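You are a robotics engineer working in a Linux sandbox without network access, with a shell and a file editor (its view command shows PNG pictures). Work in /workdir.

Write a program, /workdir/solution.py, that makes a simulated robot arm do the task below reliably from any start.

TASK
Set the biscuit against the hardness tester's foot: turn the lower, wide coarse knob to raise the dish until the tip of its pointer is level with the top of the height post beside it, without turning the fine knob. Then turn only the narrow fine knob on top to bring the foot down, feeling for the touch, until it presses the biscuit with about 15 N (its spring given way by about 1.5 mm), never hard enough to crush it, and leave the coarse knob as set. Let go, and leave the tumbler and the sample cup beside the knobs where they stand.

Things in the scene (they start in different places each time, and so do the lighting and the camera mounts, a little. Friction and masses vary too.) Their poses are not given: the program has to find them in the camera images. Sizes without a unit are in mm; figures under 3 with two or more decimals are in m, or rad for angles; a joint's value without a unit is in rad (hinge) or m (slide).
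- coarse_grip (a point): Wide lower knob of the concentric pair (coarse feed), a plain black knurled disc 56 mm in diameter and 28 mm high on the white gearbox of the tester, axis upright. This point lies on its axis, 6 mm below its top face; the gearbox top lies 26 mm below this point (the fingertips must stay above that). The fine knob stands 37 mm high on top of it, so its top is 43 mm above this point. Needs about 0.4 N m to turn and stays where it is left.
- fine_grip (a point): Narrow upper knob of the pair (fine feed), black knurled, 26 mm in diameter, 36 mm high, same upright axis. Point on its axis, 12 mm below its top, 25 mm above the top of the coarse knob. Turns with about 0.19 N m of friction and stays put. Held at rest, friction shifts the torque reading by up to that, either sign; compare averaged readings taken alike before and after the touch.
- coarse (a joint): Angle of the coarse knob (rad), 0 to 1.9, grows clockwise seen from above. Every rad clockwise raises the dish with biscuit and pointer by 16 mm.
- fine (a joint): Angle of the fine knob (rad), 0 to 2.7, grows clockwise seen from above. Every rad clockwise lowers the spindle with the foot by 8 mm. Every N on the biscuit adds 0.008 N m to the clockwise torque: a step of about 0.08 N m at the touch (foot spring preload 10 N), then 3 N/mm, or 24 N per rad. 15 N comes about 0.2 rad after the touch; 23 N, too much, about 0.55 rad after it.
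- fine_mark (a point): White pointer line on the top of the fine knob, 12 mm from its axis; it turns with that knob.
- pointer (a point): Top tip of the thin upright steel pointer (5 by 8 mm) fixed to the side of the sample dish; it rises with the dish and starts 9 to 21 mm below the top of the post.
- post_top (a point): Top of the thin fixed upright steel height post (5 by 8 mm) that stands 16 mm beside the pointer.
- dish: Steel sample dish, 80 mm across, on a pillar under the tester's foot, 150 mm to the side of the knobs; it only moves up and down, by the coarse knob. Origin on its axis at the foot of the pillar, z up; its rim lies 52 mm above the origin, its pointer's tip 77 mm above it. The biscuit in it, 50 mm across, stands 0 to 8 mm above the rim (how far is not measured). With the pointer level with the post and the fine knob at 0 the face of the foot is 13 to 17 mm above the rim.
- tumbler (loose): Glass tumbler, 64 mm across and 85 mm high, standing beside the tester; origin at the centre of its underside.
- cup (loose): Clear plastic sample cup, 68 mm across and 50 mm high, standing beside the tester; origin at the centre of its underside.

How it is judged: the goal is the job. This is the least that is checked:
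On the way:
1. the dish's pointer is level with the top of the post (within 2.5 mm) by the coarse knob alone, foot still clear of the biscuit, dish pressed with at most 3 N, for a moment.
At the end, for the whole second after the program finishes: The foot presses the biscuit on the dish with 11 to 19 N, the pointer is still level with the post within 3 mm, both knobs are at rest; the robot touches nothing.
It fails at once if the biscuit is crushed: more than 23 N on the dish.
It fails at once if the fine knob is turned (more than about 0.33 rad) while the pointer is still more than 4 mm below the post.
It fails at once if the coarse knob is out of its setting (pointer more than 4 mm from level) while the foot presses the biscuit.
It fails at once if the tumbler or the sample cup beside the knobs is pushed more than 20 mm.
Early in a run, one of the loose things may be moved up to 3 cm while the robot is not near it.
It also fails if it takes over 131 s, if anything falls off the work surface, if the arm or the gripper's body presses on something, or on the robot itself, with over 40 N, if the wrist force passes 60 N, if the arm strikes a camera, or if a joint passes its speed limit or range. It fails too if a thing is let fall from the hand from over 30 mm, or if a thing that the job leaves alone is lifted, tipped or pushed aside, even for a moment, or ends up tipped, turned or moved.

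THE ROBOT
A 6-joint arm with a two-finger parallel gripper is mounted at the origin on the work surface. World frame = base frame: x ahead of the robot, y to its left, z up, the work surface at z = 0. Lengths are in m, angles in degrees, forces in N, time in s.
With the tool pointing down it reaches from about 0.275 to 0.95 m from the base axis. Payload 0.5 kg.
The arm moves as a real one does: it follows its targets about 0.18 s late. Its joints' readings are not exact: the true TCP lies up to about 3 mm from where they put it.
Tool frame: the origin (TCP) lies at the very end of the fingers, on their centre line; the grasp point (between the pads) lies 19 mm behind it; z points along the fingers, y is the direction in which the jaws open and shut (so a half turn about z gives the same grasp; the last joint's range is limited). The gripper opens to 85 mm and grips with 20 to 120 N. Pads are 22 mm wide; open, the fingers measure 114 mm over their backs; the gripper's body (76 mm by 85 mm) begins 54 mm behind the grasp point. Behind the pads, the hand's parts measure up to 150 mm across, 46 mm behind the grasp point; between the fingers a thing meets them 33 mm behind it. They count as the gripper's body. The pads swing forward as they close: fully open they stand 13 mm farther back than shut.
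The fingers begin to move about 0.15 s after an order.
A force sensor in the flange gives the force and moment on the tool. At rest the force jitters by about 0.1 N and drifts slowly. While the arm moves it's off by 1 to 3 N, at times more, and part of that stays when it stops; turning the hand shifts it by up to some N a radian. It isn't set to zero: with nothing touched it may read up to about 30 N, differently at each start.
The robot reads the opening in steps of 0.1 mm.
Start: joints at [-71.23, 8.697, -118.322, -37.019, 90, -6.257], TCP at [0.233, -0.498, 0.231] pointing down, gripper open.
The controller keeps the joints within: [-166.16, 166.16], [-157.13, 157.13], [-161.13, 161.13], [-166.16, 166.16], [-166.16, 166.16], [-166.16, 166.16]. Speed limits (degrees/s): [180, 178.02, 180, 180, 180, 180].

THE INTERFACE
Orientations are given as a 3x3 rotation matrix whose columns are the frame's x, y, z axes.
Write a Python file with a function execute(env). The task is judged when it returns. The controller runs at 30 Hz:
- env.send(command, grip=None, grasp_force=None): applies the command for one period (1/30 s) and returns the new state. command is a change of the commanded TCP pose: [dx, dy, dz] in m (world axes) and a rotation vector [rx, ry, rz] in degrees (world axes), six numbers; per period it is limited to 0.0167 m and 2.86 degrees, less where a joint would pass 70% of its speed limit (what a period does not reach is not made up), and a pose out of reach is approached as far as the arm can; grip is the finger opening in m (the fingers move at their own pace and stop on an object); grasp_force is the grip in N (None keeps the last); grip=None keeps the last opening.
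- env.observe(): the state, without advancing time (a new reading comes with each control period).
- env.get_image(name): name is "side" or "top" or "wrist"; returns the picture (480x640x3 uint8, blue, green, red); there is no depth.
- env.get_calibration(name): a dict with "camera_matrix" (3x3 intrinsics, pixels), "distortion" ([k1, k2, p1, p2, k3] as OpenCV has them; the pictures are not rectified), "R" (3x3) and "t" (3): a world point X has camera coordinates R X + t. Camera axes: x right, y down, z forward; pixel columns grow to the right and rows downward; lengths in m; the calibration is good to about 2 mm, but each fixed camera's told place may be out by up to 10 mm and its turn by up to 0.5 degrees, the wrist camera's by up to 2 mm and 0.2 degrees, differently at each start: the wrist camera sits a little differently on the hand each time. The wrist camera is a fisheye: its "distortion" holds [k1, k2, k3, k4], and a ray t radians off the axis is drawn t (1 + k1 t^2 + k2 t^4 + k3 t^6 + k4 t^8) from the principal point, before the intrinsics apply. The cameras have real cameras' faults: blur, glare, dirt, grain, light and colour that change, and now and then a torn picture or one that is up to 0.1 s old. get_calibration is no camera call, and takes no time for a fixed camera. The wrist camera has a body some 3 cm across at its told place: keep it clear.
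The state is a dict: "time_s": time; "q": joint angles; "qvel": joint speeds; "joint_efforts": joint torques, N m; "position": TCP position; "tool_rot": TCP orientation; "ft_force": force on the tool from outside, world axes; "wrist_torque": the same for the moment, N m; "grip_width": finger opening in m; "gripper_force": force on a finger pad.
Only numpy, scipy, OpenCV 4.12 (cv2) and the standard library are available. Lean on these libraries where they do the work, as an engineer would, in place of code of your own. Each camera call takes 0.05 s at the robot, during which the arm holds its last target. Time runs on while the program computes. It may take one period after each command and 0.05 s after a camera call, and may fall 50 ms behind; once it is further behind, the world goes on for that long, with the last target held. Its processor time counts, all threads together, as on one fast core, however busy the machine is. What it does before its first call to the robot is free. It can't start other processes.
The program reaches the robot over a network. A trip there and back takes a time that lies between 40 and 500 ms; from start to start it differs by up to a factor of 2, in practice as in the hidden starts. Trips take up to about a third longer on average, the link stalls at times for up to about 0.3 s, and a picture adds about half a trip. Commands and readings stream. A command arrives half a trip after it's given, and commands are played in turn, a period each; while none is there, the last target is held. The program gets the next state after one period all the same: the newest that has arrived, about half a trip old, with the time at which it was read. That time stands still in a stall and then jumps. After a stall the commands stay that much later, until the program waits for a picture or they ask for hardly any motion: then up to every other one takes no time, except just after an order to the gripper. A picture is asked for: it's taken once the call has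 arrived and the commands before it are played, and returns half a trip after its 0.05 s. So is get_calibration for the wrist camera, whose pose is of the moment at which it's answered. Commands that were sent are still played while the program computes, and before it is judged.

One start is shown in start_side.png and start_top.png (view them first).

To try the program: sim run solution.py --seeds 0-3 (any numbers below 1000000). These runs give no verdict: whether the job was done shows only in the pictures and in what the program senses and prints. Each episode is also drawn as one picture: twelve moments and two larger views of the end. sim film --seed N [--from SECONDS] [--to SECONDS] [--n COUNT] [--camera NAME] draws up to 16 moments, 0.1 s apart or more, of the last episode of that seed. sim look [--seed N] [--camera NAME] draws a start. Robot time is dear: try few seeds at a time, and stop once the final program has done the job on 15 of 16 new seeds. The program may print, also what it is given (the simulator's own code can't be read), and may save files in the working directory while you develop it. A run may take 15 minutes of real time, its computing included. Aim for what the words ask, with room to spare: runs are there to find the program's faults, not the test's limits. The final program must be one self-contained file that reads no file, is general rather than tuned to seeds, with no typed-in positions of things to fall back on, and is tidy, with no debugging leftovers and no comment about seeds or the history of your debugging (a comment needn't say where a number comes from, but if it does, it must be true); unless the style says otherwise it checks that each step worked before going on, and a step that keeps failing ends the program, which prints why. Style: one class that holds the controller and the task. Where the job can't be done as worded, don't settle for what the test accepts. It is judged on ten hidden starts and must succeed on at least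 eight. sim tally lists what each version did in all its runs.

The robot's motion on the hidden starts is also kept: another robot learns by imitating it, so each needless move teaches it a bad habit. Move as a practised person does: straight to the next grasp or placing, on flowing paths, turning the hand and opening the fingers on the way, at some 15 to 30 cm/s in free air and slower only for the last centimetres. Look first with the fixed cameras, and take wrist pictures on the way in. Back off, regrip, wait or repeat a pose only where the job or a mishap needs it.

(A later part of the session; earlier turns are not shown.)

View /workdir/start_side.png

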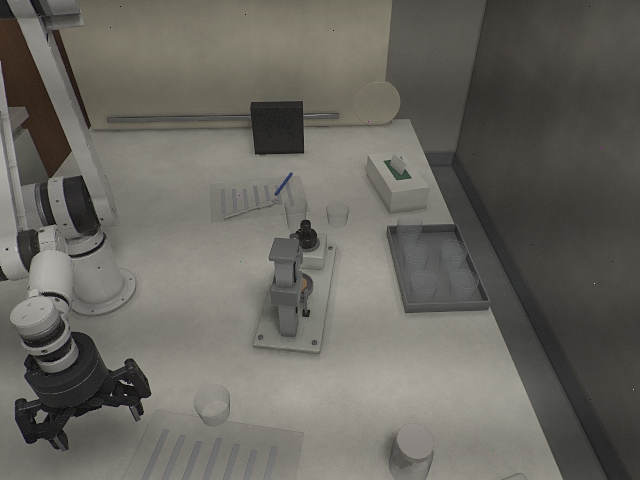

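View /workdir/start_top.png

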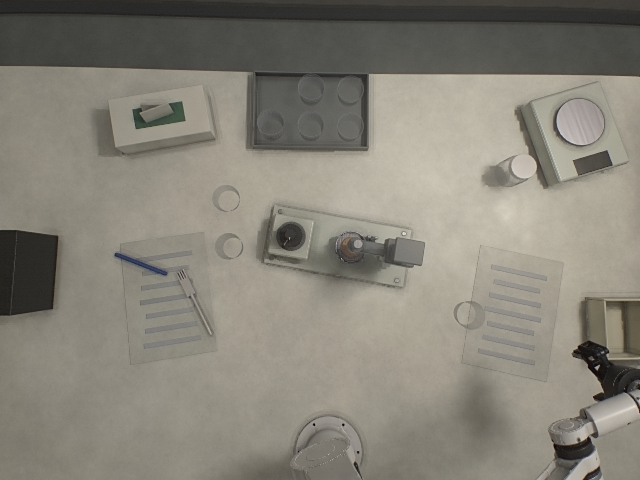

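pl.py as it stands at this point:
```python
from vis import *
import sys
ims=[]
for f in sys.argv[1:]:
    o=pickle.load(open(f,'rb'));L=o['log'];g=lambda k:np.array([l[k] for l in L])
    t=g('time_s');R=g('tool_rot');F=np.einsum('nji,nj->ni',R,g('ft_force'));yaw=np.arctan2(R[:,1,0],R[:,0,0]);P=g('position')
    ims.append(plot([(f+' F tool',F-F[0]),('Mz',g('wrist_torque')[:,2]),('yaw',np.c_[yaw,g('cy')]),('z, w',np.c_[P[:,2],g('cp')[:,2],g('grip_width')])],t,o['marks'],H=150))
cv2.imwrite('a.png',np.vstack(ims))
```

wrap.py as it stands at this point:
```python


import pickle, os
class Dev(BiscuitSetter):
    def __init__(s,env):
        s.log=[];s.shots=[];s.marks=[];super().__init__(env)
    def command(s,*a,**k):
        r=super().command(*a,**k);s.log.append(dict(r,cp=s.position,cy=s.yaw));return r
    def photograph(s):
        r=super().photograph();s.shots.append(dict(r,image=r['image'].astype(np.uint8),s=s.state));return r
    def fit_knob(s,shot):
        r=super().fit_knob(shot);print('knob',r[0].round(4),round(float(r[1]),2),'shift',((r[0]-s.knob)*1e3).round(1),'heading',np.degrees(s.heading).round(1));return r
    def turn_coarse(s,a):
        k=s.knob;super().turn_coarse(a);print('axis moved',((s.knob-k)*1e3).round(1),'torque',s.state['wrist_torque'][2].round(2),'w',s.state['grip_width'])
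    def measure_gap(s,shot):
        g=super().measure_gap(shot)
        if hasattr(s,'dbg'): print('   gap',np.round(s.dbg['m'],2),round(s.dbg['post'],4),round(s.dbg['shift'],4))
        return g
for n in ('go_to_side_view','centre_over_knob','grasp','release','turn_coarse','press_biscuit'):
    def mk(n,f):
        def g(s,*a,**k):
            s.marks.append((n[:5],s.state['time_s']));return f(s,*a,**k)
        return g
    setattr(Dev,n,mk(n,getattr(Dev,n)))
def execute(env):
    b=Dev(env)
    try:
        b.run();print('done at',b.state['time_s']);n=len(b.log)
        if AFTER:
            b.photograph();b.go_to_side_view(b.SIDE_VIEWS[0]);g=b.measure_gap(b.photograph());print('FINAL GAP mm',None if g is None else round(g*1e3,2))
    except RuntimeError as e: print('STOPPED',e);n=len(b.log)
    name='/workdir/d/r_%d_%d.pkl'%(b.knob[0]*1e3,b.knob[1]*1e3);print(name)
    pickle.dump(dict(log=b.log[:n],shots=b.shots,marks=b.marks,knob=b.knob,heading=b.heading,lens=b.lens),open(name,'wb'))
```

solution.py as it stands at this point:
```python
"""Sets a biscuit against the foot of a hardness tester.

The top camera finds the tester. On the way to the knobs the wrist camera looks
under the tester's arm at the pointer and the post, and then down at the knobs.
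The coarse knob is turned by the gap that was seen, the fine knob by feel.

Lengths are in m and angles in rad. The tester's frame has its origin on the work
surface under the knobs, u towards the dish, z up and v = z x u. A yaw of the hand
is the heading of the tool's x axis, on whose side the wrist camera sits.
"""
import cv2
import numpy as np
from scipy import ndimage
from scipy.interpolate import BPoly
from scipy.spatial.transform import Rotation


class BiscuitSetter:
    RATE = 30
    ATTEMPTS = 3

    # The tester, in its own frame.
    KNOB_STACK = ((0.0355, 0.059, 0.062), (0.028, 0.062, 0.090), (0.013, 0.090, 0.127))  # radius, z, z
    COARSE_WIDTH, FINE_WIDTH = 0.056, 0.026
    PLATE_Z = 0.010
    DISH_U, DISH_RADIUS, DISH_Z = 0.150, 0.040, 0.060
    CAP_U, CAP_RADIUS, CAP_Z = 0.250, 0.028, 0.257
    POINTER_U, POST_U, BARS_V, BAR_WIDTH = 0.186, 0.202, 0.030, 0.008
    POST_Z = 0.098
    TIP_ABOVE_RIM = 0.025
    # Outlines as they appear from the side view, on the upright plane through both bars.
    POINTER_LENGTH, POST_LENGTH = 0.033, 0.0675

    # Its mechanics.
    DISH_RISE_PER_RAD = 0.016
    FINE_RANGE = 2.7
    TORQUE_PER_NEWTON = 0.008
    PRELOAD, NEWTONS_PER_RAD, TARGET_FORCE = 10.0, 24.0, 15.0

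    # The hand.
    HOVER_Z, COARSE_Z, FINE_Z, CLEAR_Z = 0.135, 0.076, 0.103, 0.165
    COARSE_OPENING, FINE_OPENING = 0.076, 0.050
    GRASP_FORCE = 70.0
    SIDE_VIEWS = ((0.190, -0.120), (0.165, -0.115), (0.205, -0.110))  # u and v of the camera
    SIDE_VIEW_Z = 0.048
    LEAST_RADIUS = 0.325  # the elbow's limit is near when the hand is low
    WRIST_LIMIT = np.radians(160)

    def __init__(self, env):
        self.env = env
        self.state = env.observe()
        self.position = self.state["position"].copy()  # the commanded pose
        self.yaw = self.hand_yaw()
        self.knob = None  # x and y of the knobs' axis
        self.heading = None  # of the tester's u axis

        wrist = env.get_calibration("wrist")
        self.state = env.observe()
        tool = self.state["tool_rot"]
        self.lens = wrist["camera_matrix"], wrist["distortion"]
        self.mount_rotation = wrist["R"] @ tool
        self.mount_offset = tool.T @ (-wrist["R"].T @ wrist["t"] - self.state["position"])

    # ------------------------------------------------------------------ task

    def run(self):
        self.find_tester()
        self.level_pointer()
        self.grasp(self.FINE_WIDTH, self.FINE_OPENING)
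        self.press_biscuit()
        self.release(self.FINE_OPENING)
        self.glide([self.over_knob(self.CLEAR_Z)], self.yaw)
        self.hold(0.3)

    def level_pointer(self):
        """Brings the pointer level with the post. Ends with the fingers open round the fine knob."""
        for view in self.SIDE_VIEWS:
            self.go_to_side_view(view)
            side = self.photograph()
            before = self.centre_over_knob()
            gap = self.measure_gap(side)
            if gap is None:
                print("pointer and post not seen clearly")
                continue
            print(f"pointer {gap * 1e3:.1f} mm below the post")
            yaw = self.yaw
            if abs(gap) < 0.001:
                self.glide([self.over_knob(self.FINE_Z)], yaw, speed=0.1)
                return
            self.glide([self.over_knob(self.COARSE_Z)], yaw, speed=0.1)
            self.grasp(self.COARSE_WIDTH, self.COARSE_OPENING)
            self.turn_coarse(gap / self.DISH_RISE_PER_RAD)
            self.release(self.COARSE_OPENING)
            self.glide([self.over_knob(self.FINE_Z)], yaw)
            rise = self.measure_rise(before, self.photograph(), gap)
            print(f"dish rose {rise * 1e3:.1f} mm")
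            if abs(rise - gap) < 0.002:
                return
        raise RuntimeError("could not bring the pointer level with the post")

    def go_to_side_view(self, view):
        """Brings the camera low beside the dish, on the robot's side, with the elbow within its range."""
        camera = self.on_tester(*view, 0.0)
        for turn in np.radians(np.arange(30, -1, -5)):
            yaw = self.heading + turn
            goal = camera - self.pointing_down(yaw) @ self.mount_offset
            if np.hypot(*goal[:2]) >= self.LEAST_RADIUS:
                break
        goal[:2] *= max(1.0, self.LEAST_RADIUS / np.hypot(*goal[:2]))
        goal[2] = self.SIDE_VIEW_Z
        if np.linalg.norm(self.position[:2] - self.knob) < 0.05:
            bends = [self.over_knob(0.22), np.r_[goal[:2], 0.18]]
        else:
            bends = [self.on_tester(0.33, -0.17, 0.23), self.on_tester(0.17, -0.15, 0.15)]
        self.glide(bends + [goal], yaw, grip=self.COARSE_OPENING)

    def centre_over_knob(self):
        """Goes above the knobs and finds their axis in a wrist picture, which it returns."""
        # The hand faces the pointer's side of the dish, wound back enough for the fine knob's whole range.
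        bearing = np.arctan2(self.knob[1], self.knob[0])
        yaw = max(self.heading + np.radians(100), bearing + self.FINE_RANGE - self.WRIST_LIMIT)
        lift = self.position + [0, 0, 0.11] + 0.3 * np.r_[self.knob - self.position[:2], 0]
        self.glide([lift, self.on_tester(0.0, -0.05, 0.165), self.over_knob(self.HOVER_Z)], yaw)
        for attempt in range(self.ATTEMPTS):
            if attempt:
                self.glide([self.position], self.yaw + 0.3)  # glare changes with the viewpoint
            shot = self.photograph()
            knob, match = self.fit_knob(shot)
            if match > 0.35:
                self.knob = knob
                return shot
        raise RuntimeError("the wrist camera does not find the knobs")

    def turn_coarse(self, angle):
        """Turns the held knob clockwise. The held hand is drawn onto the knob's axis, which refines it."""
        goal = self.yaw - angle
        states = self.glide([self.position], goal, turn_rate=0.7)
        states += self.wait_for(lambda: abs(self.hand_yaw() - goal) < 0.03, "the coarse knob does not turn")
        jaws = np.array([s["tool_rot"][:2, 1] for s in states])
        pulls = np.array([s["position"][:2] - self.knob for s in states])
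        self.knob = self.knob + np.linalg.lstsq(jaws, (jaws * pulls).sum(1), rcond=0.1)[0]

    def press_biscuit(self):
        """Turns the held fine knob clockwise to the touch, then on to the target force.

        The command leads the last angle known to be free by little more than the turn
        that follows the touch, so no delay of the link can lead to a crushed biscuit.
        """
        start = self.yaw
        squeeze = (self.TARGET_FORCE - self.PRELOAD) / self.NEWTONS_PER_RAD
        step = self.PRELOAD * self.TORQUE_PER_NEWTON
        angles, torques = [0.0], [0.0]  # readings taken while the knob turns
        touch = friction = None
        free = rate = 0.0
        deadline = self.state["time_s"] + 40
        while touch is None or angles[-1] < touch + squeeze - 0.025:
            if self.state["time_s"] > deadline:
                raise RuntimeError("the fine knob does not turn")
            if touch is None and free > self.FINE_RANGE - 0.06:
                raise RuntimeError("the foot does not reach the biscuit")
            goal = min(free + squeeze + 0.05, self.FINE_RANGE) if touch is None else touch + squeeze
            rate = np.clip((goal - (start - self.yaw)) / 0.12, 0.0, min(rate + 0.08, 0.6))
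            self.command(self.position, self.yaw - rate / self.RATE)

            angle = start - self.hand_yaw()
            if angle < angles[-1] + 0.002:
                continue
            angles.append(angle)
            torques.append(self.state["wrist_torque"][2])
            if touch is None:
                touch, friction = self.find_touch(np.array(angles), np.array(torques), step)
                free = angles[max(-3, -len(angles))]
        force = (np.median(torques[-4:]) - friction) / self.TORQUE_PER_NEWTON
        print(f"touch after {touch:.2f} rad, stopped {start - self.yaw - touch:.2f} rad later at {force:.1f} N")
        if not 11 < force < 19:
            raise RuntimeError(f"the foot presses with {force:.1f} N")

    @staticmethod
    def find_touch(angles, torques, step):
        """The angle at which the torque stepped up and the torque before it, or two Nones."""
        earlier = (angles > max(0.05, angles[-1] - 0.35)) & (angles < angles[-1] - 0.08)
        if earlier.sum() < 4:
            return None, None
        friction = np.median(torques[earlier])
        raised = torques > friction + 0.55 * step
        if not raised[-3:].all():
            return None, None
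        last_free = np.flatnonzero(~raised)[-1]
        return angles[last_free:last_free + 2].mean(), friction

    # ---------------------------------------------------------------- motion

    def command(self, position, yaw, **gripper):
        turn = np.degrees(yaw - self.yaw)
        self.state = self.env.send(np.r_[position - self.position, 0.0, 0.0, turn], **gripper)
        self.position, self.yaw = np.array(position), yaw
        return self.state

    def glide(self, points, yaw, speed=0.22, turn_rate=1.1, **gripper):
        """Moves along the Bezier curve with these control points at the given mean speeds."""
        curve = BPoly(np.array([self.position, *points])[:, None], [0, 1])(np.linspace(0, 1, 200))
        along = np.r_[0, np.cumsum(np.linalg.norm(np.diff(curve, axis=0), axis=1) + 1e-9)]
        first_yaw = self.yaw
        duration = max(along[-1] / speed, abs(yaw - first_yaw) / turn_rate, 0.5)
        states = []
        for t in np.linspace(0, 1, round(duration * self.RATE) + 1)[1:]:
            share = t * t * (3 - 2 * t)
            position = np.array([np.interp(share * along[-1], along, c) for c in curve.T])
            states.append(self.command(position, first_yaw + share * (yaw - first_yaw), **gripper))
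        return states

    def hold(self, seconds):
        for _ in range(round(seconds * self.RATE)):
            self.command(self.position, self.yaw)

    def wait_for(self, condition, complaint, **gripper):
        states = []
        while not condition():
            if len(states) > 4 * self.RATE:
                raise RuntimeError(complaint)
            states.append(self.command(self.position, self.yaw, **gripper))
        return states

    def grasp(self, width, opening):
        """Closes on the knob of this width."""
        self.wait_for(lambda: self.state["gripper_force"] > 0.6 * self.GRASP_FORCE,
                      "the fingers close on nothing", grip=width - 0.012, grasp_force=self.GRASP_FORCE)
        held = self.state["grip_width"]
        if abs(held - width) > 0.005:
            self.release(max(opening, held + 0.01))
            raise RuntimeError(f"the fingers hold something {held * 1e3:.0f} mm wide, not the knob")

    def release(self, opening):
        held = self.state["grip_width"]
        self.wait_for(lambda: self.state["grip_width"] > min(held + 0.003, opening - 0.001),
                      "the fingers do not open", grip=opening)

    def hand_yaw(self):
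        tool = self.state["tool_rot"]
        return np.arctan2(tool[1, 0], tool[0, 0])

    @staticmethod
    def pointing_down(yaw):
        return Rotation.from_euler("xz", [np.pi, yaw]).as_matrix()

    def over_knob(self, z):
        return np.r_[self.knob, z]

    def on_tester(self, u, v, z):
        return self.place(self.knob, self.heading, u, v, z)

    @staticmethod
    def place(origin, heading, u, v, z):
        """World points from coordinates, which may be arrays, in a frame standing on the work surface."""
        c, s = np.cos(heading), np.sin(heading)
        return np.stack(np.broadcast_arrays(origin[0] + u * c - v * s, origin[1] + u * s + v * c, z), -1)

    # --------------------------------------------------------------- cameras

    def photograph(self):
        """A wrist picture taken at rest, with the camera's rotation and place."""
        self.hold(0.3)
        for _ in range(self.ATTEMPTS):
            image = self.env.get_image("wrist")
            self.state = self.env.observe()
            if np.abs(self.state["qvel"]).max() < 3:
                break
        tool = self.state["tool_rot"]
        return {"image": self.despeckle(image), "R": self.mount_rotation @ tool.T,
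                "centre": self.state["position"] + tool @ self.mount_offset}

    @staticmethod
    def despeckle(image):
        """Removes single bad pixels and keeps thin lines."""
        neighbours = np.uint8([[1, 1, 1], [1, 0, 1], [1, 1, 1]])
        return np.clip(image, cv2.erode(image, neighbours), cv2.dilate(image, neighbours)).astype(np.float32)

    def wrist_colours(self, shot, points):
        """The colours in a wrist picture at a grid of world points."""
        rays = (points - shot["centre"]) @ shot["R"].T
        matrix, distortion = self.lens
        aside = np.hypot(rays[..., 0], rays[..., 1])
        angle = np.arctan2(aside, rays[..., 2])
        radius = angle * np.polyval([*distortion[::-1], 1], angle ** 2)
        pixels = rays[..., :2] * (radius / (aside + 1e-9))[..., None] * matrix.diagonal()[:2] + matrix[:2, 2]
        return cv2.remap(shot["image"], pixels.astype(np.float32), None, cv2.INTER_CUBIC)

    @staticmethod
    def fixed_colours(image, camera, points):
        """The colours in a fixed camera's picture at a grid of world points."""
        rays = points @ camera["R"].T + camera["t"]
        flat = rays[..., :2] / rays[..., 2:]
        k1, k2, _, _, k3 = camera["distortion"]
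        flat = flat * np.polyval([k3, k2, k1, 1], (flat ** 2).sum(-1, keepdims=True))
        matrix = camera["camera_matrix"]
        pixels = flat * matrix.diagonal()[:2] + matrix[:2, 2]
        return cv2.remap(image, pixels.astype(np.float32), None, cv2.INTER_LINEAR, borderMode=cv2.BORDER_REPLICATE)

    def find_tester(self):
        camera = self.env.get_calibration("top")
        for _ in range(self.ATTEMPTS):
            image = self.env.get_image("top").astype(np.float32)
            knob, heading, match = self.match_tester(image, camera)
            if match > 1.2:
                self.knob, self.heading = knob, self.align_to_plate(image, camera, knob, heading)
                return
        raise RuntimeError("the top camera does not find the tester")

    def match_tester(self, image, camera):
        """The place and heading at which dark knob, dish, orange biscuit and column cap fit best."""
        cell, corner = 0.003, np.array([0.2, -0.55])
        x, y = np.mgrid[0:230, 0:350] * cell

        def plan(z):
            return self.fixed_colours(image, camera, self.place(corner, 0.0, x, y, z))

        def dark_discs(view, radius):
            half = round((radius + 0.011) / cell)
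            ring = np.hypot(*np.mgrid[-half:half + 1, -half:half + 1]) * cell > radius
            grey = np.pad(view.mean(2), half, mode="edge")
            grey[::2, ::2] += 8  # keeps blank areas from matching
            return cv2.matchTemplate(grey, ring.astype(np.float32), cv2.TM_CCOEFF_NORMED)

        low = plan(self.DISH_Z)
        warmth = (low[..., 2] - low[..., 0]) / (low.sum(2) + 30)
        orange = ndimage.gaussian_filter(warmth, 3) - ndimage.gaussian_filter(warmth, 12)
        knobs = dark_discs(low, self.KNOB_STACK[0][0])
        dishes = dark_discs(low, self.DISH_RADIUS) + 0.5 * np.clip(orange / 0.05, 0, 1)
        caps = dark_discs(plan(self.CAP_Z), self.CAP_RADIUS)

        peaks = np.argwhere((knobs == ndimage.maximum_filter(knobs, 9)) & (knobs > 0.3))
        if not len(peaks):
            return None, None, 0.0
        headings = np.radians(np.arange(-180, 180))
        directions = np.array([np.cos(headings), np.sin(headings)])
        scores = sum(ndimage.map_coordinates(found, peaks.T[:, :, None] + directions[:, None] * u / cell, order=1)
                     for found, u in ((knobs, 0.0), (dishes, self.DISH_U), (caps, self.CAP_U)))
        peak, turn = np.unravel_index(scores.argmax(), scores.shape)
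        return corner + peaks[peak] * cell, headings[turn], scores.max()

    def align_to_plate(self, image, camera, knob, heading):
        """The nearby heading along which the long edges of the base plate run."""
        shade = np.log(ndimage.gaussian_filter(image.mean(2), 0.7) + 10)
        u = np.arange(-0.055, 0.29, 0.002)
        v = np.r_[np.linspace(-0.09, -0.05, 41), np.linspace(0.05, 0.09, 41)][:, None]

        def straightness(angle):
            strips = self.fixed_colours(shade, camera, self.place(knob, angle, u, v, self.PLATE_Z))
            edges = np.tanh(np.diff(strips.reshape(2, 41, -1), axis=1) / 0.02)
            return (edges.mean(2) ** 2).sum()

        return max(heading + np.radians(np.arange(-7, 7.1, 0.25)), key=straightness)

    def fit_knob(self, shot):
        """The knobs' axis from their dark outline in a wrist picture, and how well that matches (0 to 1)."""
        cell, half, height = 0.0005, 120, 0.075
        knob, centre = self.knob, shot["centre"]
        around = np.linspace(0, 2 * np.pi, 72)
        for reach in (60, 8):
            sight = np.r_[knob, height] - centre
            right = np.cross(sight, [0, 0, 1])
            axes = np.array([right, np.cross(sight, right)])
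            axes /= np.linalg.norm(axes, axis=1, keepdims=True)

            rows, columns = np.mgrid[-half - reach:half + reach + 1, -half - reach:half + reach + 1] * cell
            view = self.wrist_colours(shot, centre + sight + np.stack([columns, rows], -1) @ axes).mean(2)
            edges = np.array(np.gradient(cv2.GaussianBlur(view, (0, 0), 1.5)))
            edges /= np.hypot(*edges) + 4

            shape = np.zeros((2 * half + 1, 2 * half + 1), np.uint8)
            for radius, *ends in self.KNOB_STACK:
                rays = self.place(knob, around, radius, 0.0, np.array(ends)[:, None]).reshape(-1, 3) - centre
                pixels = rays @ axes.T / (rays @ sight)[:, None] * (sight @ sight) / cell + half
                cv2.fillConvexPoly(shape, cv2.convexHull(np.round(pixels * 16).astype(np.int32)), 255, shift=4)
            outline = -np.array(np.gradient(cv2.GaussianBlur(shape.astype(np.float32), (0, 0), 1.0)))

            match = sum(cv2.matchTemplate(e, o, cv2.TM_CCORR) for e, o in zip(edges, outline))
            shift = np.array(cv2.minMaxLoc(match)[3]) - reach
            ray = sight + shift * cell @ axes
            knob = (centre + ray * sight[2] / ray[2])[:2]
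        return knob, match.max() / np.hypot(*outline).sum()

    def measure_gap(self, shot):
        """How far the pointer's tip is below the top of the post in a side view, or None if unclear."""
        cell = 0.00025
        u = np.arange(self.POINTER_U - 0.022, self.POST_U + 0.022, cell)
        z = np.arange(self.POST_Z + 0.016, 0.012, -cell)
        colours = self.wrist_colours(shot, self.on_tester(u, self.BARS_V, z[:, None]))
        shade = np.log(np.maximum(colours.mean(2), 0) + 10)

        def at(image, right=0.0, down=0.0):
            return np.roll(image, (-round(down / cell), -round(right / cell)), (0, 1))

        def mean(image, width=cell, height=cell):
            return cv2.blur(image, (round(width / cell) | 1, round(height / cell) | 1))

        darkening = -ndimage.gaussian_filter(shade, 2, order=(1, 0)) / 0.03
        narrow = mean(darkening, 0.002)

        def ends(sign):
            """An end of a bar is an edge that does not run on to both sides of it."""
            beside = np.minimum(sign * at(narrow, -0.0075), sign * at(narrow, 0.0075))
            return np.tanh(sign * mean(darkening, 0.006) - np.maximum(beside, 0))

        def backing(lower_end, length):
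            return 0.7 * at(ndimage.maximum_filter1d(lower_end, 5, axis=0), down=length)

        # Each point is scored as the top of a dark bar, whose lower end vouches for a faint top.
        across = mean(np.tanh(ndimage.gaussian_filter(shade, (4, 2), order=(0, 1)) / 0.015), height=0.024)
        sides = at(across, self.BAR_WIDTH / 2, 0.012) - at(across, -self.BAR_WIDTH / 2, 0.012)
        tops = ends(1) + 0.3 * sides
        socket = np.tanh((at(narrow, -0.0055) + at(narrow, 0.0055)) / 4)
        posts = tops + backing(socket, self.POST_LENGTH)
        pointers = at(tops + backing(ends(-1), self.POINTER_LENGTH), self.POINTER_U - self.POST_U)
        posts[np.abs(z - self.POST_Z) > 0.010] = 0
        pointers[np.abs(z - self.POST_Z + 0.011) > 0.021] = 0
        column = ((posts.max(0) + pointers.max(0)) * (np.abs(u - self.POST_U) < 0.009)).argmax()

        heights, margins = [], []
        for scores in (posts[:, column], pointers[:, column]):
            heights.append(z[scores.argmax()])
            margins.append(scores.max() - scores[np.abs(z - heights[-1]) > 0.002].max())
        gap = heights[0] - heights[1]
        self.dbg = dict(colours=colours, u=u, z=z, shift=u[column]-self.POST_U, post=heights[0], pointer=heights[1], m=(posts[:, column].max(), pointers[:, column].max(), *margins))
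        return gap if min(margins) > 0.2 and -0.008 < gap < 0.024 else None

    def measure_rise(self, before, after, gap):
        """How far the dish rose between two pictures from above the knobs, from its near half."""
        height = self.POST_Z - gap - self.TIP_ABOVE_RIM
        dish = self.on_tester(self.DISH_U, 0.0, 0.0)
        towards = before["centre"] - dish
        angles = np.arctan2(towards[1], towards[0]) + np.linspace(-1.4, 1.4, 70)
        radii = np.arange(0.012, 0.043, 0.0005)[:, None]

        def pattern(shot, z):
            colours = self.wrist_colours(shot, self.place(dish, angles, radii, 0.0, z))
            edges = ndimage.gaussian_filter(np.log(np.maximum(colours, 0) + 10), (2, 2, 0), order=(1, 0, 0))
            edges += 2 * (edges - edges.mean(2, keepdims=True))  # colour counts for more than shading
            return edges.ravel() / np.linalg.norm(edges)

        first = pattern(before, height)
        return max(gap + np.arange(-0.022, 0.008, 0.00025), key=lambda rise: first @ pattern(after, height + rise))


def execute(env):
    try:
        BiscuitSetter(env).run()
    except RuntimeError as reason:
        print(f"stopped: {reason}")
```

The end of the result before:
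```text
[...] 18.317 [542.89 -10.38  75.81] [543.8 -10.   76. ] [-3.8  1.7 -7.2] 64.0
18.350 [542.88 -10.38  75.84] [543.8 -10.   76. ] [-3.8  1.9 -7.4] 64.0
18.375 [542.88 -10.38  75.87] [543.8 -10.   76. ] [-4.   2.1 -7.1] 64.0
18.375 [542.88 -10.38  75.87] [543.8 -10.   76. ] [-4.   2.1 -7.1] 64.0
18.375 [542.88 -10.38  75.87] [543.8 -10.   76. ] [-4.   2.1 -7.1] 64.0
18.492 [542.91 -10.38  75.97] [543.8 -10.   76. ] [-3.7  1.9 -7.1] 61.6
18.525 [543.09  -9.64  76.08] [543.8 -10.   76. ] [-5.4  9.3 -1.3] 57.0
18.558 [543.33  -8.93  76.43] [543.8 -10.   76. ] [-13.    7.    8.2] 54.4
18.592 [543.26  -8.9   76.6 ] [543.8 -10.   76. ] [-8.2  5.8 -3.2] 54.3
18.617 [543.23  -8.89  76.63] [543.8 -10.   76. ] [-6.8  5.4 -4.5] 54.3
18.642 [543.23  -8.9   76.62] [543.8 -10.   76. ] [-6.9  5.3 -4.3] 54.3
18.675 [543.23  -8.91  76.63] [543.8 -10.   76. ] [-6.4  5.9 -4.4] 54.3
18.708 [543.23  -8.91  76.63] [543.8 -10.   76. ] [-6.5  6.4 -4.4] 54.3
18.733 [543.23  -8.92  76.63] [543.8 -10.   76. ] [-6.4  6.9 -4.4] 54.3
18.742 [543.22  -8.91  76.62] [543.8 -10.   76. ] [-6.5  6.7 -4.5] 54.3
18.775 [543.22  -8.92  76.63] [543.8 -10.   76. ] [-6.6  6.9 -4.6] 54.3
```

```bash
cd /workdir; python3 - <<'E'
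s=open('solution.py').read()
def rep(a,b,new):
    global s
    i=s.index(a);j=s.index(b,i);s=s[:i]+new+s[j:]
def sub(a,b):
    global s
    assert s.count(a)==1,a;s=s.replace(a,b)
sub('''    COARSE_OPENING, FINE_OPENING = 0.076, 0.050
    GRASP_FORCE = 70.0
''','''    COARSE_OPENING, FINE_OPENING = 0.072, 0.042
    COARSE_GRASP, FINE_GRASP = 40.0, 60.0  # N
''')
rep('    def run(self)','    def go_to_side_view','''    def run(self):
        self.find_tester()
        self.level_pointer()
        try:
            self.grasp(self.FINE_WIDTH, self.FINE_GRASP)
            self.press_biscuit()
        finally:
            self.release(self.FINE_OPENING)
            self.glide([self.over_knob(self.CLEAR_Z)], self.yaw, speed=0.12)

    def level_pointer(self):
        """Brings the pointer level with the post. Ends at rest, the fingers open round the fine knob."""
        for view in self.SIDE_VIEWS:
            self.go_to_side_view(view)
            side = self.photograph()
            before = self.centre_over_knob()
            gap = self.measure_gap(side)
            if gap is None:
                print("pointer and post not seen clearly")
                continue
            print(f"pointer {gap * 1e3:.1f} mm below the post")
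            yaw = self.yaw
            if abs(gap) < 0.0012:
                self.glide([self.over_knob(self.FINE_Z)], yaw, speed=0.08)
                self.settle(grip=self.FINE_OPENING)
                return
            self.glide([self.over_knob(self.COARSE_Z)], yaw, speed=0.08)
            self.settle()
            try:
                self.grasp(self.COARSE_WIDTH, self.COARSE_GRASP)
                self.turn_coarse(gap / self.DISH_RISE_PER_RAD)
            finally:
                self.release(self.COARSE_OPENING)
            self.glide([self.over_knob(self.FINE_Z)], yaw)
            rise = self.measure_rise(before, self.photograph(grip=self.FINE_OPENING), gap)
            print(f"dish rose {rise * 1e3:.1f} mm")
            if abs(rise - gap) < 0.002:
                return
        raise RuntimeError("could not bring the pointer level with the post")

''')
sub("bends = [self.on_tester(0.33, -0.17, 0.23), self.on_tester(0.17, -0.15, 0.15)]","bends = [self.on_tester(0.33, -0.16, 0.24), self.on_tester(0.14, -0.145, 0.17)]")
rep('    def turn_coarse','    # ---------------------------------------------------------------- motion','''    def turn_coarse(self, angle):
        """Turns the held knob clockwise."""
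        self.glide([self.position], self.yaw - angle, turn_rate=0.7)
        self.wait_for(lambda: abs(self.hand_yaw() - self.yaw) < 0.03, "the coarse knob does not turn")

    def press_biscuit(self):
        """Turns the held fine knob clockwise to the touch, then on to the target force.

        The command leads the last angle felt to be free by little more than the turn
        that follows the touch, so no delay of the link can lead to a crushed biscuit.
        """
        start = self.yaw
        squeeze = (self.TARGET_FORCE - self.PRELOAD) / self.NEWTONS_PER_RAD
        angles, torques = [0.0], [0.0]  # readings taken while the knob turns
        goal, rate, touch = squeeze, 0.0, None
        for _ in range(40 * self.RATE):
            rate = np.clip((goal - (start - self.yaw)) / 0.12, 0.0, min(rate + 0.08, 0.6))
            self.command(self.position, self.yaw - rate / self.RATE)
            angle = start - self.hand_yaw()
            if angle < angles[-1] + 0.002:
                continue
            angles.append(angle)
            torques.append(self.state["wrist_torque"][2])

            touch, force = self.feel(np.array(angles), np.array(torques), touch)
            if touch is None:
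                if angle > self.FINE_RANGE - 0.03:
                    raise RuntimeError("the foot does not reach the biscuit")
                goal = min(angles[-3:][0] + squeeze + 0.05, self.FINE_RANGE)
            elif angle < touch + squeeze - 0.025:
                goal = touch + squeeze
            elif force < 12 and angle < touch + squeeze + 0.1:
                goal = touch + squeeze + 0.125  # the fingers may have slipped
            else:
                print(f"touch after {touch:.2f} rad, {force:.1f} N felt {angle - touch:.2f} rad later")
                if not 11 < force < 19:
                    raise RuntimeError("the force on the biscuit is not as wanted")
                return
        raise RuntimeError("the fine knob does not turn")

    def feel(self, angles, torques, touch):
        """The angle of the touch (None before it, or if the step did not last) and the force on the biscuit."""
        free = np.flatnonzero((angles > 0.04) & (angles < (np.inf if touch is None else touch)))[:-3]
        if len(free) < 5:
            return None, 0.0
        friction = np.median(torques[free[-20:]])
        if touch is not None:  # the reading drifts as the hand turns
            free = free[-60:]
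            slope = np.clip(theilslopes(torques[free], angles[free])[0], -0.06, 0.06)
            friction = np.median(torques[free] - slope * angles[free]) + slope * angles
        forces = (torques - friction) / self.TORQUE_PER_NEWTON
        pressed = forces > 0.55 * self.PRELOAD
        if touch is not None:
            return touch if pressed[-3:].any() else None, forces[-5:].mean()
        if not pressed[-3:].all():
            return None, 0.0
        first = np.flatnonzero(~pressed)[-1] + 1
        touch = angles[-3:].mean() - (forces[-3:].mean() - self.PRELOAD) / self.NEWTONS_PER_RAD
        return np.clip(touch, angles[first - 1], angles[first]), forces[-3:].mean()

''')
rep('    def command(self','    def hand_yaw','''    def command(self, position, yaw, **gripper):
        turn = np.degrees(yaw - self.yaw)
        self.state = self.env.send(np.r_[position - self.position, 0.0, 0.0, turn], **gripper)
        self.position, self.yaw = np.array(position), yaw

    def glide(self, points, yaw, speed=0.21, turn_rate=0.93, **gripper):
        """Moves along the Bezier curve with these control points, at no more than these mean speeds."""
        curve = BPoly(np.array([self.position, *points])[:, None], [0, 1])(np.linspace(0, 1, 200))
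        along = np.r_[0, np.cumsum(np.linalg.norm(np.diff(curve, axis=0), axis=1) + 1e-9)]
        first_yaw = self.yaw
        duration = max(along[-1] / speed, abs(yaw - first_yaw) / turn_rate, 0.5)
        for t in np.linspace(0, 1, round(duration * self.RATE) + 1)[1:]:
            share = t * t * (3 - 2 * t)
            position = np.array([np.interp(share * along[-1], along, c) for c in curve.T])
            self.command(position, first_yaw + share * (yaw - first_yaw), **gripper)

    def wait_for(self, condition, complaint, **gripper):
        for _ in range(4 * self.RATE):
            self.command(self.position, self.yaw, **gripper)
            if condition():
                return
        raise RuntimeError(complaint)

    def settle(self, **gripper):
        def arrived():
            return (np.linalg.norm(self.state["position"] - self.position) < 0.004
                    and abs(self.hand_yaw() - self.yaw) < 0.02 and np.abs(self.state["qvel"]).max() < 2.5)

        self.wait_for(arrived, "the arm does not reach its target", **gripper)

    def grasp(self, width, force):
        """Closes on the knob of this width."""
        self.wait_for(lambda: self.state["gripper_force"] > 0.6 * force, "the fingers close on nothing",
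                      grip=width - 0.012, grasp_force=force)
        held = self.state["grip_width"]
        if abs(held - width) > 0.005:
            raise RuntimeError(f"the fingers hold something {held * 1e3:.0f} mm wide, not the knob")

    def release(self, opening):
        clear = self.state["grip_width"] + 0.003
        self.wait_for(lambda: self.state["grip_width"] > clear, "the fingers do not open",
                      grip=max(opening, clear + 0.008))

''')
rep('    def photograph','        tool = self.state["tool_rot"]\n        return {','''    def photograph(self, **gripper):
        """A wrist picture taken at rest, with the camera's rotation and place."""
        self.settle(**gripper)
        image = self.env.get_image("wrist")
        self.state = self.env.observe()
''')
sub("from scipy.spatial.transform import Rotation\n","from scipy.spatial.transform import Rotation\nfrom scipy.stats import theilslopes\n")
open('solution.py','w').write(s)
w=open('wrap.py').read()
w=w.replace("r=super().command(*a,**k);s.log.append(dict(r,cp=s.position,cy=s.yaw));return r","super().command(*a,**k);s.log.append(dict(s.state,cp=s.position,cy=s.yaw))")
w=w.replace("def photograph(s):\n        r=super().photograph()","def photograph(s,**k):\n        r=super().photograph(**k)")
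w=w.replace("k=s.knob;super().turn_coarse(a);print('axis moved',((s.knob-k)*1e3).round(1),'torque'","super().turn_coarse(a);print('torque'")
open('wrap.py','w').write(w)
E
python3 clear.py 1 | head -8; rm d/r_*; (cat solution.py; echo "AFTER=True"; cat wrap.py) > dev.py; sim run dev.py --seeds 0,1,11; python3 pl.py d/r_*
```

View /workdir/a.png

```text
['col', 'arm', 'dish', 'gear', 'knob', 'fine'] r q3 T vmax
[ 32.3773  33.4113  34.8076  41.793   45.      18.5726   0.3108 134.6338   3.3333   0.3128] [ 58.8405  38.4601  34.8076  41.8919  45.2131  20.874    0.4846 156.9689   4.5      0.3171]
[[   0.475   -0.07  -111.      33.057   38.46    34.808   41.868   45.213   20.874    0.325  157.537    3.467    0.317]
 [   0.475   -0.07   -70.      58.841   38.46    34.808   41.868   45.213   20.874    0.439  141.269    3.333    0.315]
 [   0.475    0.03  -111.      21.967   23.705    8.      24.072   30.66    19.457    0.297  158.145    4.533    0.313]
 [   0.475    0.03   -70.      58.841   38.46    34.808   41.868   45.213   20.874    0.398  147.235    3.667    0.316]
 [   0.475    0.13  -111.      20.018   31.351   16.411   33.852   37.535   17.719    0.266  159.324    5.       0.316]
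 [   0.475    0.13   -70.      58.841   38.46    34.808   41.868   45.213   20.874    0.379  149.919    4.067    0.316]
seed 0: ran (24.12 s, 0.37 s of it while the program computed)
  peaks (forces smoothed over 0.04 s; joint_speed as a share of its limit): {'wrist_N': 24.38, 'joint_speed': 0.4}
  printed:
    knob [ 0.5436 -0.0094] 0.74 shift [-7.4  0.6] heading -109.8
       gap [1.82 2.06 0.93 0.85] 0.1 -0.0012
    pointer 13.5 mm below the post
    torque 0.47 w 0.054366
    dish rose 14.3 mm
    touch after 0.76 rad, 13.8 N felt 0.20 rad later
    done at 18.7167
       gap [1.84 2.13 0.87 0.87] 0.1002 -0.0012
    FINAL GAP mm 0.0
    /workdir/d/r_543_-9.pkl
seed 1: ran (29.76 s, 0.35 s of it while the program computed)
  peaks (forces smoothed over 0.04 s; joint_speed as a share of its limit): {'wrist_N': 25.96, 'joint_speed': 0.4}
  printed:
    knob [0.5301 0.1152] 0.72 shift [ 6.1 -9.8] heading -72.0
       gap [1.62 2.07 0.7  1.35] 0.1015 0.0
    pointer 16.8 mm below the post
    torque 0.41 w 0.054366
    dish rose 16.8 mm
    touch after 1.60 rad, 14.2 N felt 0.18 rad later
    done at 24.1083
       gap [1.51 1.98 0.75 0.55] 0.1017 0.0005
    FINAL GAP mm 0.25
    /workdir/d/r_530_115.pkl
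seed 11: ran (27.07 s, 0.32 s of it while the program computed)
  peaks (forces smoothed over 0.04 s; joint_speed as a share of its limit): {'wrist_N': 26.16, 'joint_speed': 0.4}
  printed:
    knob [0.492  0.0314] 0.74 shift [10.   2.4] heading -108.8
       gap [1.85 1.59 0.66 0.79] 0.0955 -0.0025
    pointer 15.8 mm below the post
    torque 0.44 w 0.054366
    dish rose 14.5 mm
    touch after 1.28 rad, 13.4 N felt 0.19 rad later
    done at 21.775
       gap [1.87 1.89 0.75 0.97] 0.0952 -0.0022
    FINAL GAP mm 0.5
    /workdir/d/r_491_31.pkl
seed 0 drawn, picture: /workdir/pics/film_19_0.png
seed 1 drawn, picture: /workdir/pics/film_19_1.png
seed 11 drawn, picture: /workdir/pics/film_19_11.png
3 run
```

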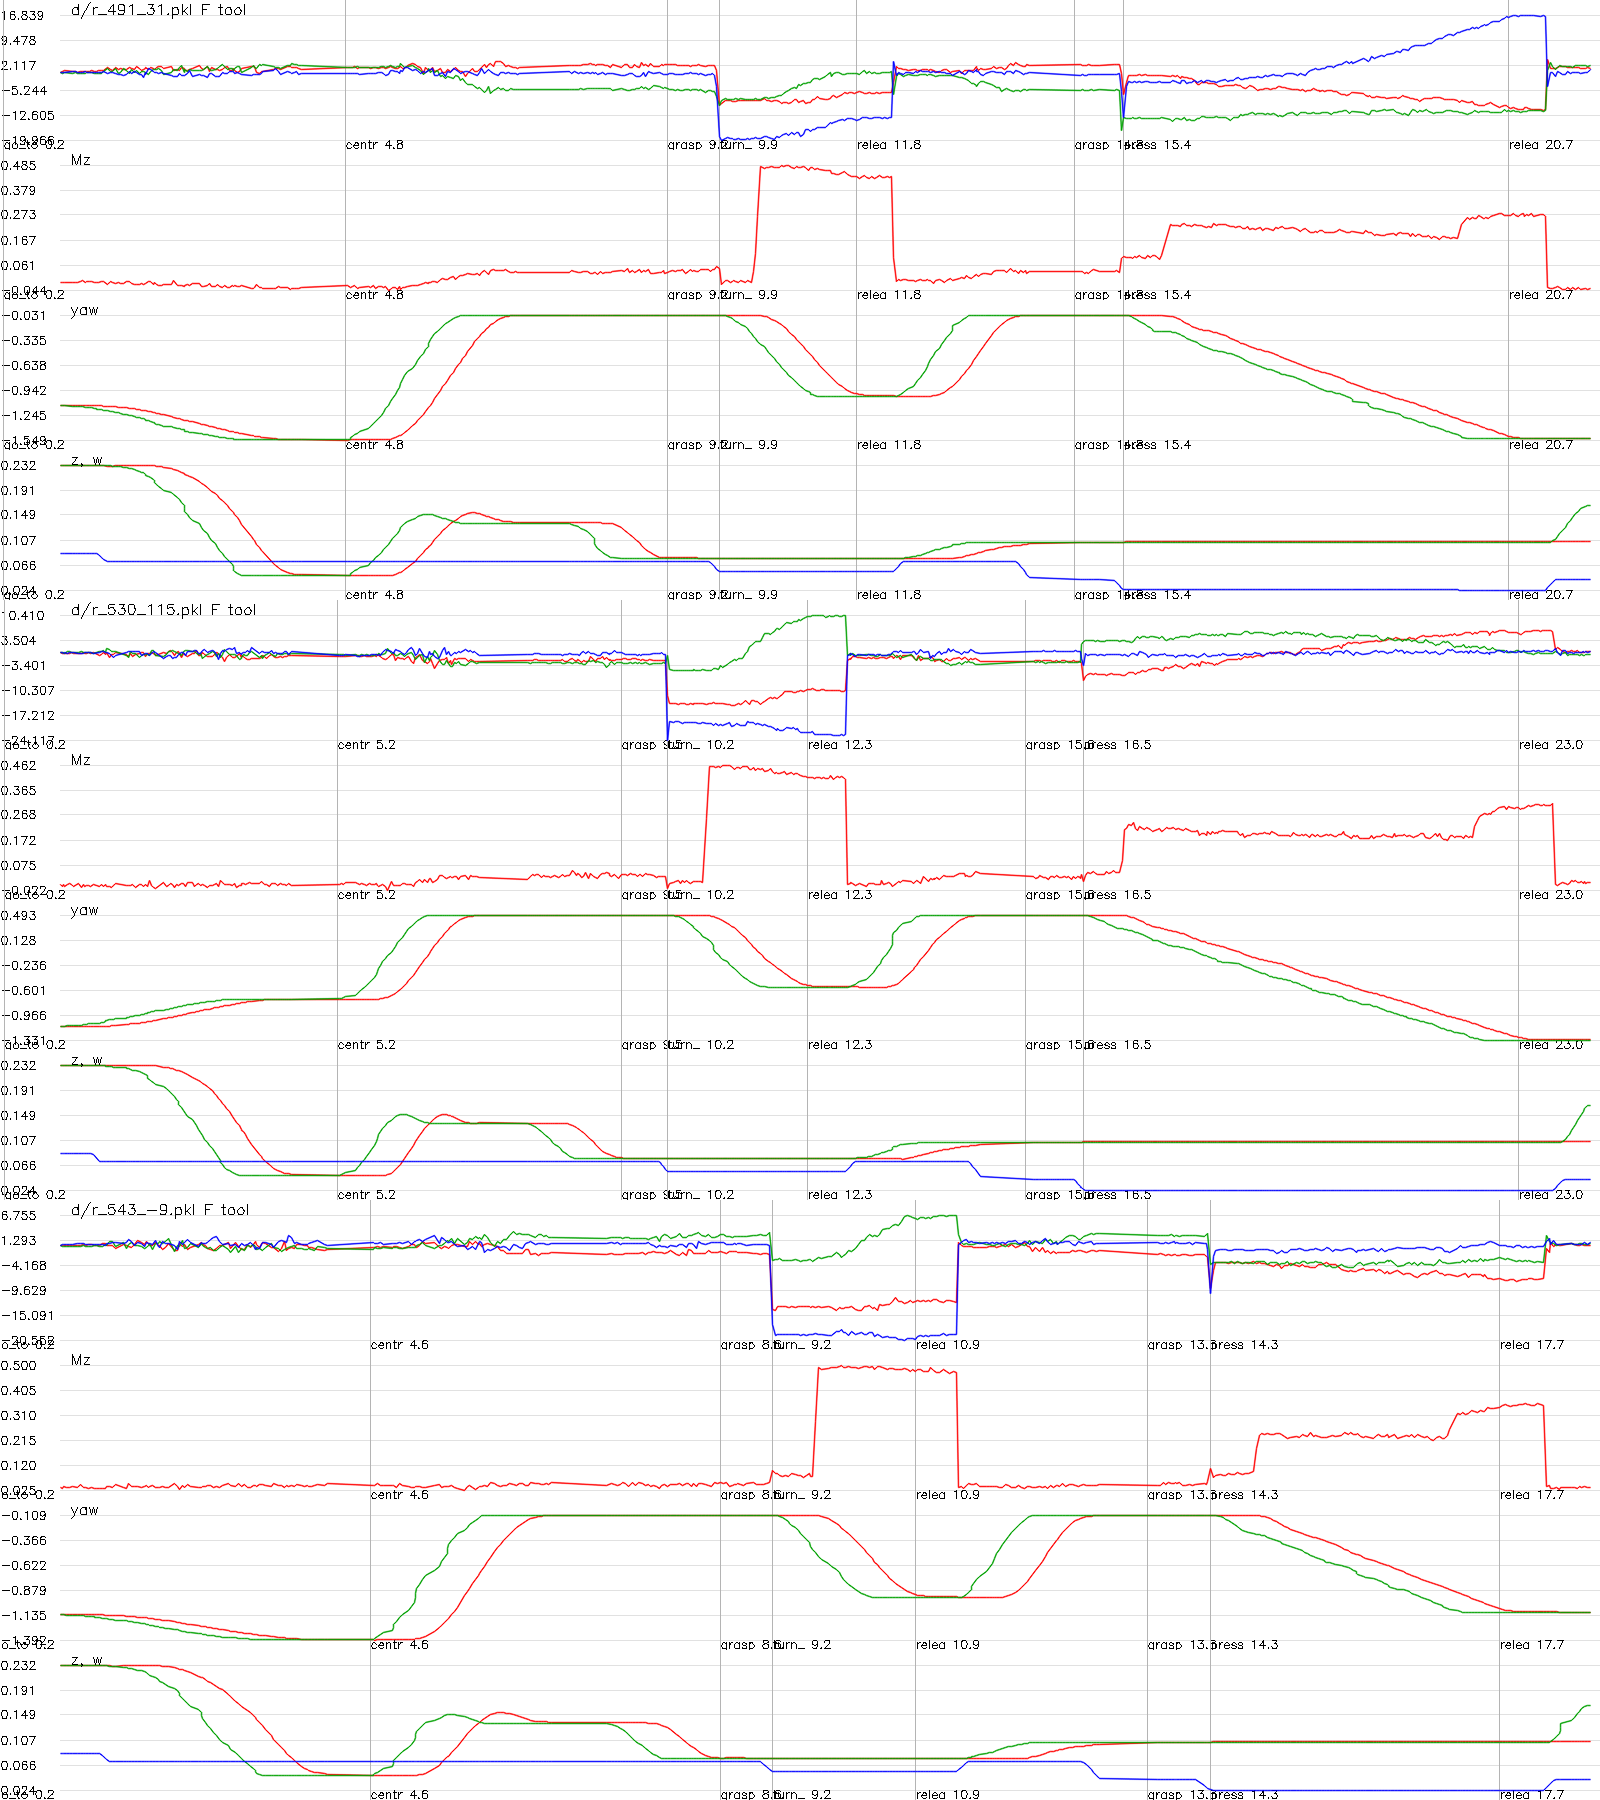

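```bash
cd /workdir; python3 - <<'E'
s=open('solution.py').read()
a='''        for turn in np.radians(np.arange(30, -1, -5)):
'''
b='''        for turn in np.linspace(np.clip(self.yaw - self.heading, np.radians(30), np.radians(46)), 0, 10):
'''
assert a in s;s=s.replace(a,b)
a='''                self.knob, self.heading = knob, self.align_to_plate(image, camera, knob, heading)
'''
b=a+'''                if abs(self.heading + np.pi / 2) > np.radians(45):
                    raise RuntimeError("the tester is turned so that its pointer cannot be viewed from here")
'''
assert a in s;s=s.replace(a,b)
open('solution.py','w').write(s)
w=open('wrap.py').read()
w=w.replace("        if AFTER:\n","""        if AFTER==2:
            m0=np.median([l['wrist_torque'][2] for l in b.log if abs(l['time_s']-b.marks[-1][1]-.05)<.12])
            for i in range(90): b.command(b.position,b.yaw)
            b.glide([b.over_knob(b.FINE_Z)],b.yaw,speed=.08);b.settle();b.grasp(b.FINE_WIDTH,b.FINE_GRASP);y=b.yaw;k=len(b.log)
            b.glide([b.position],y-.1,turn_rate=.1);b.settle()
            print('torque before release %.3f; after regrip'%m0,[(round(float(y-np.arctan2(l['tool_rot'][1,0],l['tool_rot'][0,0])),3),round(float(l['wrist_torque'][2]),3)) for l in b.log[k:][-32::4]])
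            b.release(.045);b.glide([b.over_knob(b.CLEAR_Z)],b.yaw)
        if AFTER:
""")
open('wrap.py','w').write(w)
E
python3 clear.py 1 | head -8; (cat solution.py; echo "AFTER=2"; cat wrap.py) > dev.py; sim run dev.py --seeds 150,101,120
```

```text
['col', 'arm', 'dish', 'gear', 'knob', 'fine'] r q3 T vmax
[ 36.0681  32.9893  33.2314  41.0859  45.      18.5417   0.3082 134.6338   3.2      0.3128] [ 59.8524  38.4601  56.182   59.9923  45.2131  20.874    0.4846 157.078    4.3      0.3184]
[[   0.475   -0.07  -111.      31.879   38.303   26.448   38.354   40.964   20.874    0.329  156.705    3.6      0.313]
 [   0.475   -0.07   -70.      58.841   38.46    34.808   41.868   45.213   20.874    0.439  141.269    3.333    0.315]
 [   0.475    0.03  -111.      22.003   24.139    8.      24.122   30.721   19.456    0.297  158.169    4.533    0.313]
 [   0.475    0.03   -70.      58.841   38.46    34.808   41.868   45.213   20.874    0.398  147.235    3.667    0.316]
 [   0.475    0.13  -111.      19.257   31.148    9.537   27.622   33.241   17.767    0.267  158.992    5.067    0.316]
 [   0.475    0.13   -70.      58.841   38.46    34.808   41.868   45.213   20.874    0.379  149.919    4.067    0.316]
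seed 150: ran (32.31 s, 0.27 s of it while the program computed)
  peaks (forces smoothed over 0.04 s; joint_speed as a share of its limit): {'wrist_N': 48.53, 'joint_speed': 0.41}
  printed:
    knob [0.4815 0.1098] 0.72 shift [5.5 5.8] heading -97.0
       gap [1.88 1.68 0.83 0.61] 0.0997 -0.0002
    pointer 18.8 mm below the post
    torque 0.48 w 0.054366
    dish rose 18.5 mm
    touch after 1.41 rad, 12.3 N felt 0.19 rad later
    done at 20.0583
    torque before release 0.338; after regrip [(0.0, 0.033), (0.002, 0.121), (0.007, 0.31), (0.019, 0.348), (0.029, 0.343), (0.057, 0.367), (0.075, 0.361), (0.088, 0.364)]
       gap [1.84 2.02 0.79 0.94] 0.0992 -0.0002
    FINAL GAP mm 0.75
    /workdir/d/r_481_109.pkl
seed 101: ran (30.02 s, 0.13 s of it while the program computed)
  peaks (forces smoothed over 0.04 s; joint_speed as a share of its limit): {'wrist_N': 21.39, 'joint_speed': 0.41}
  printed:
    knob [0.5745 0.0075] 0.74 shift [-0.5  2.5] heading -86.2
       gap [1.92 1.79 0.71 0.7 ] 0.1005 -0.0007
    pointer 17.3 mm below the post
    torque 0.45 w 0.054366
    dish rose 16.5 mm
    touch after 0.30 rad, 15.4 N felt 0.18 rad later
    done at 17.4083
    torque before release -0.112; after regrip [(-0.0, -0.299), (-0.0, -0.304), (0.01, -0.101), (0.023, -0.108), (0.035, -0.103), (0.061, -0.069), (0.076, -0.075), (0.087, -0.059)]
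       gap [1.89 2.19 0.74 0.81] 0.1005 -0.0007
    FINAL GAP mm 0.25
    /workdir/d/r_574_7.pkl
seed 120: ran (33.4 s, 0.17 s of it while the program computed)
  peaks (forces smoothed over 0.04 s; joint_speed as a share of its limit): {'wrist_N': 34.47, 'joint_speed': 0.41}
  printed:
    knob [ 0.5676 -0.0455] 0.65 shift [ 1.6 15.5] heading -83.8
       gap [1.82 1.97 0.98 0.94] 0.0987 0.002
    pointer 16.0 mm below the post
    torque 0.41 w 0.054264
    dish rose 16.0 mm
    touch after 0.98 rad, 12.6 N felt 0.19 rad later
    done at 20.1
    torque before release 0.291; after regrip [(0.0, -0.074), (0.001, -0.012), (0.008, 0.239), (0.017, 0.244), (0.04, 0.264), (0.056, 0.257), (0.07, 0.252), (0.086, 0.26)]
       gap [1.73 2.   0.89 1.01] 0.0985 0.002
    FINAL GAP mm 0.5
    /workdir/d/r_567_-45.pkl
seed 101 drawn, picture: /workdir/pics/film_22_101.png
seed 120 drawn, picture: /workdir/pics/film_22_120.png
seed 150 drawn, picture: /workdir/pics/film_22_150.png
3 run
```

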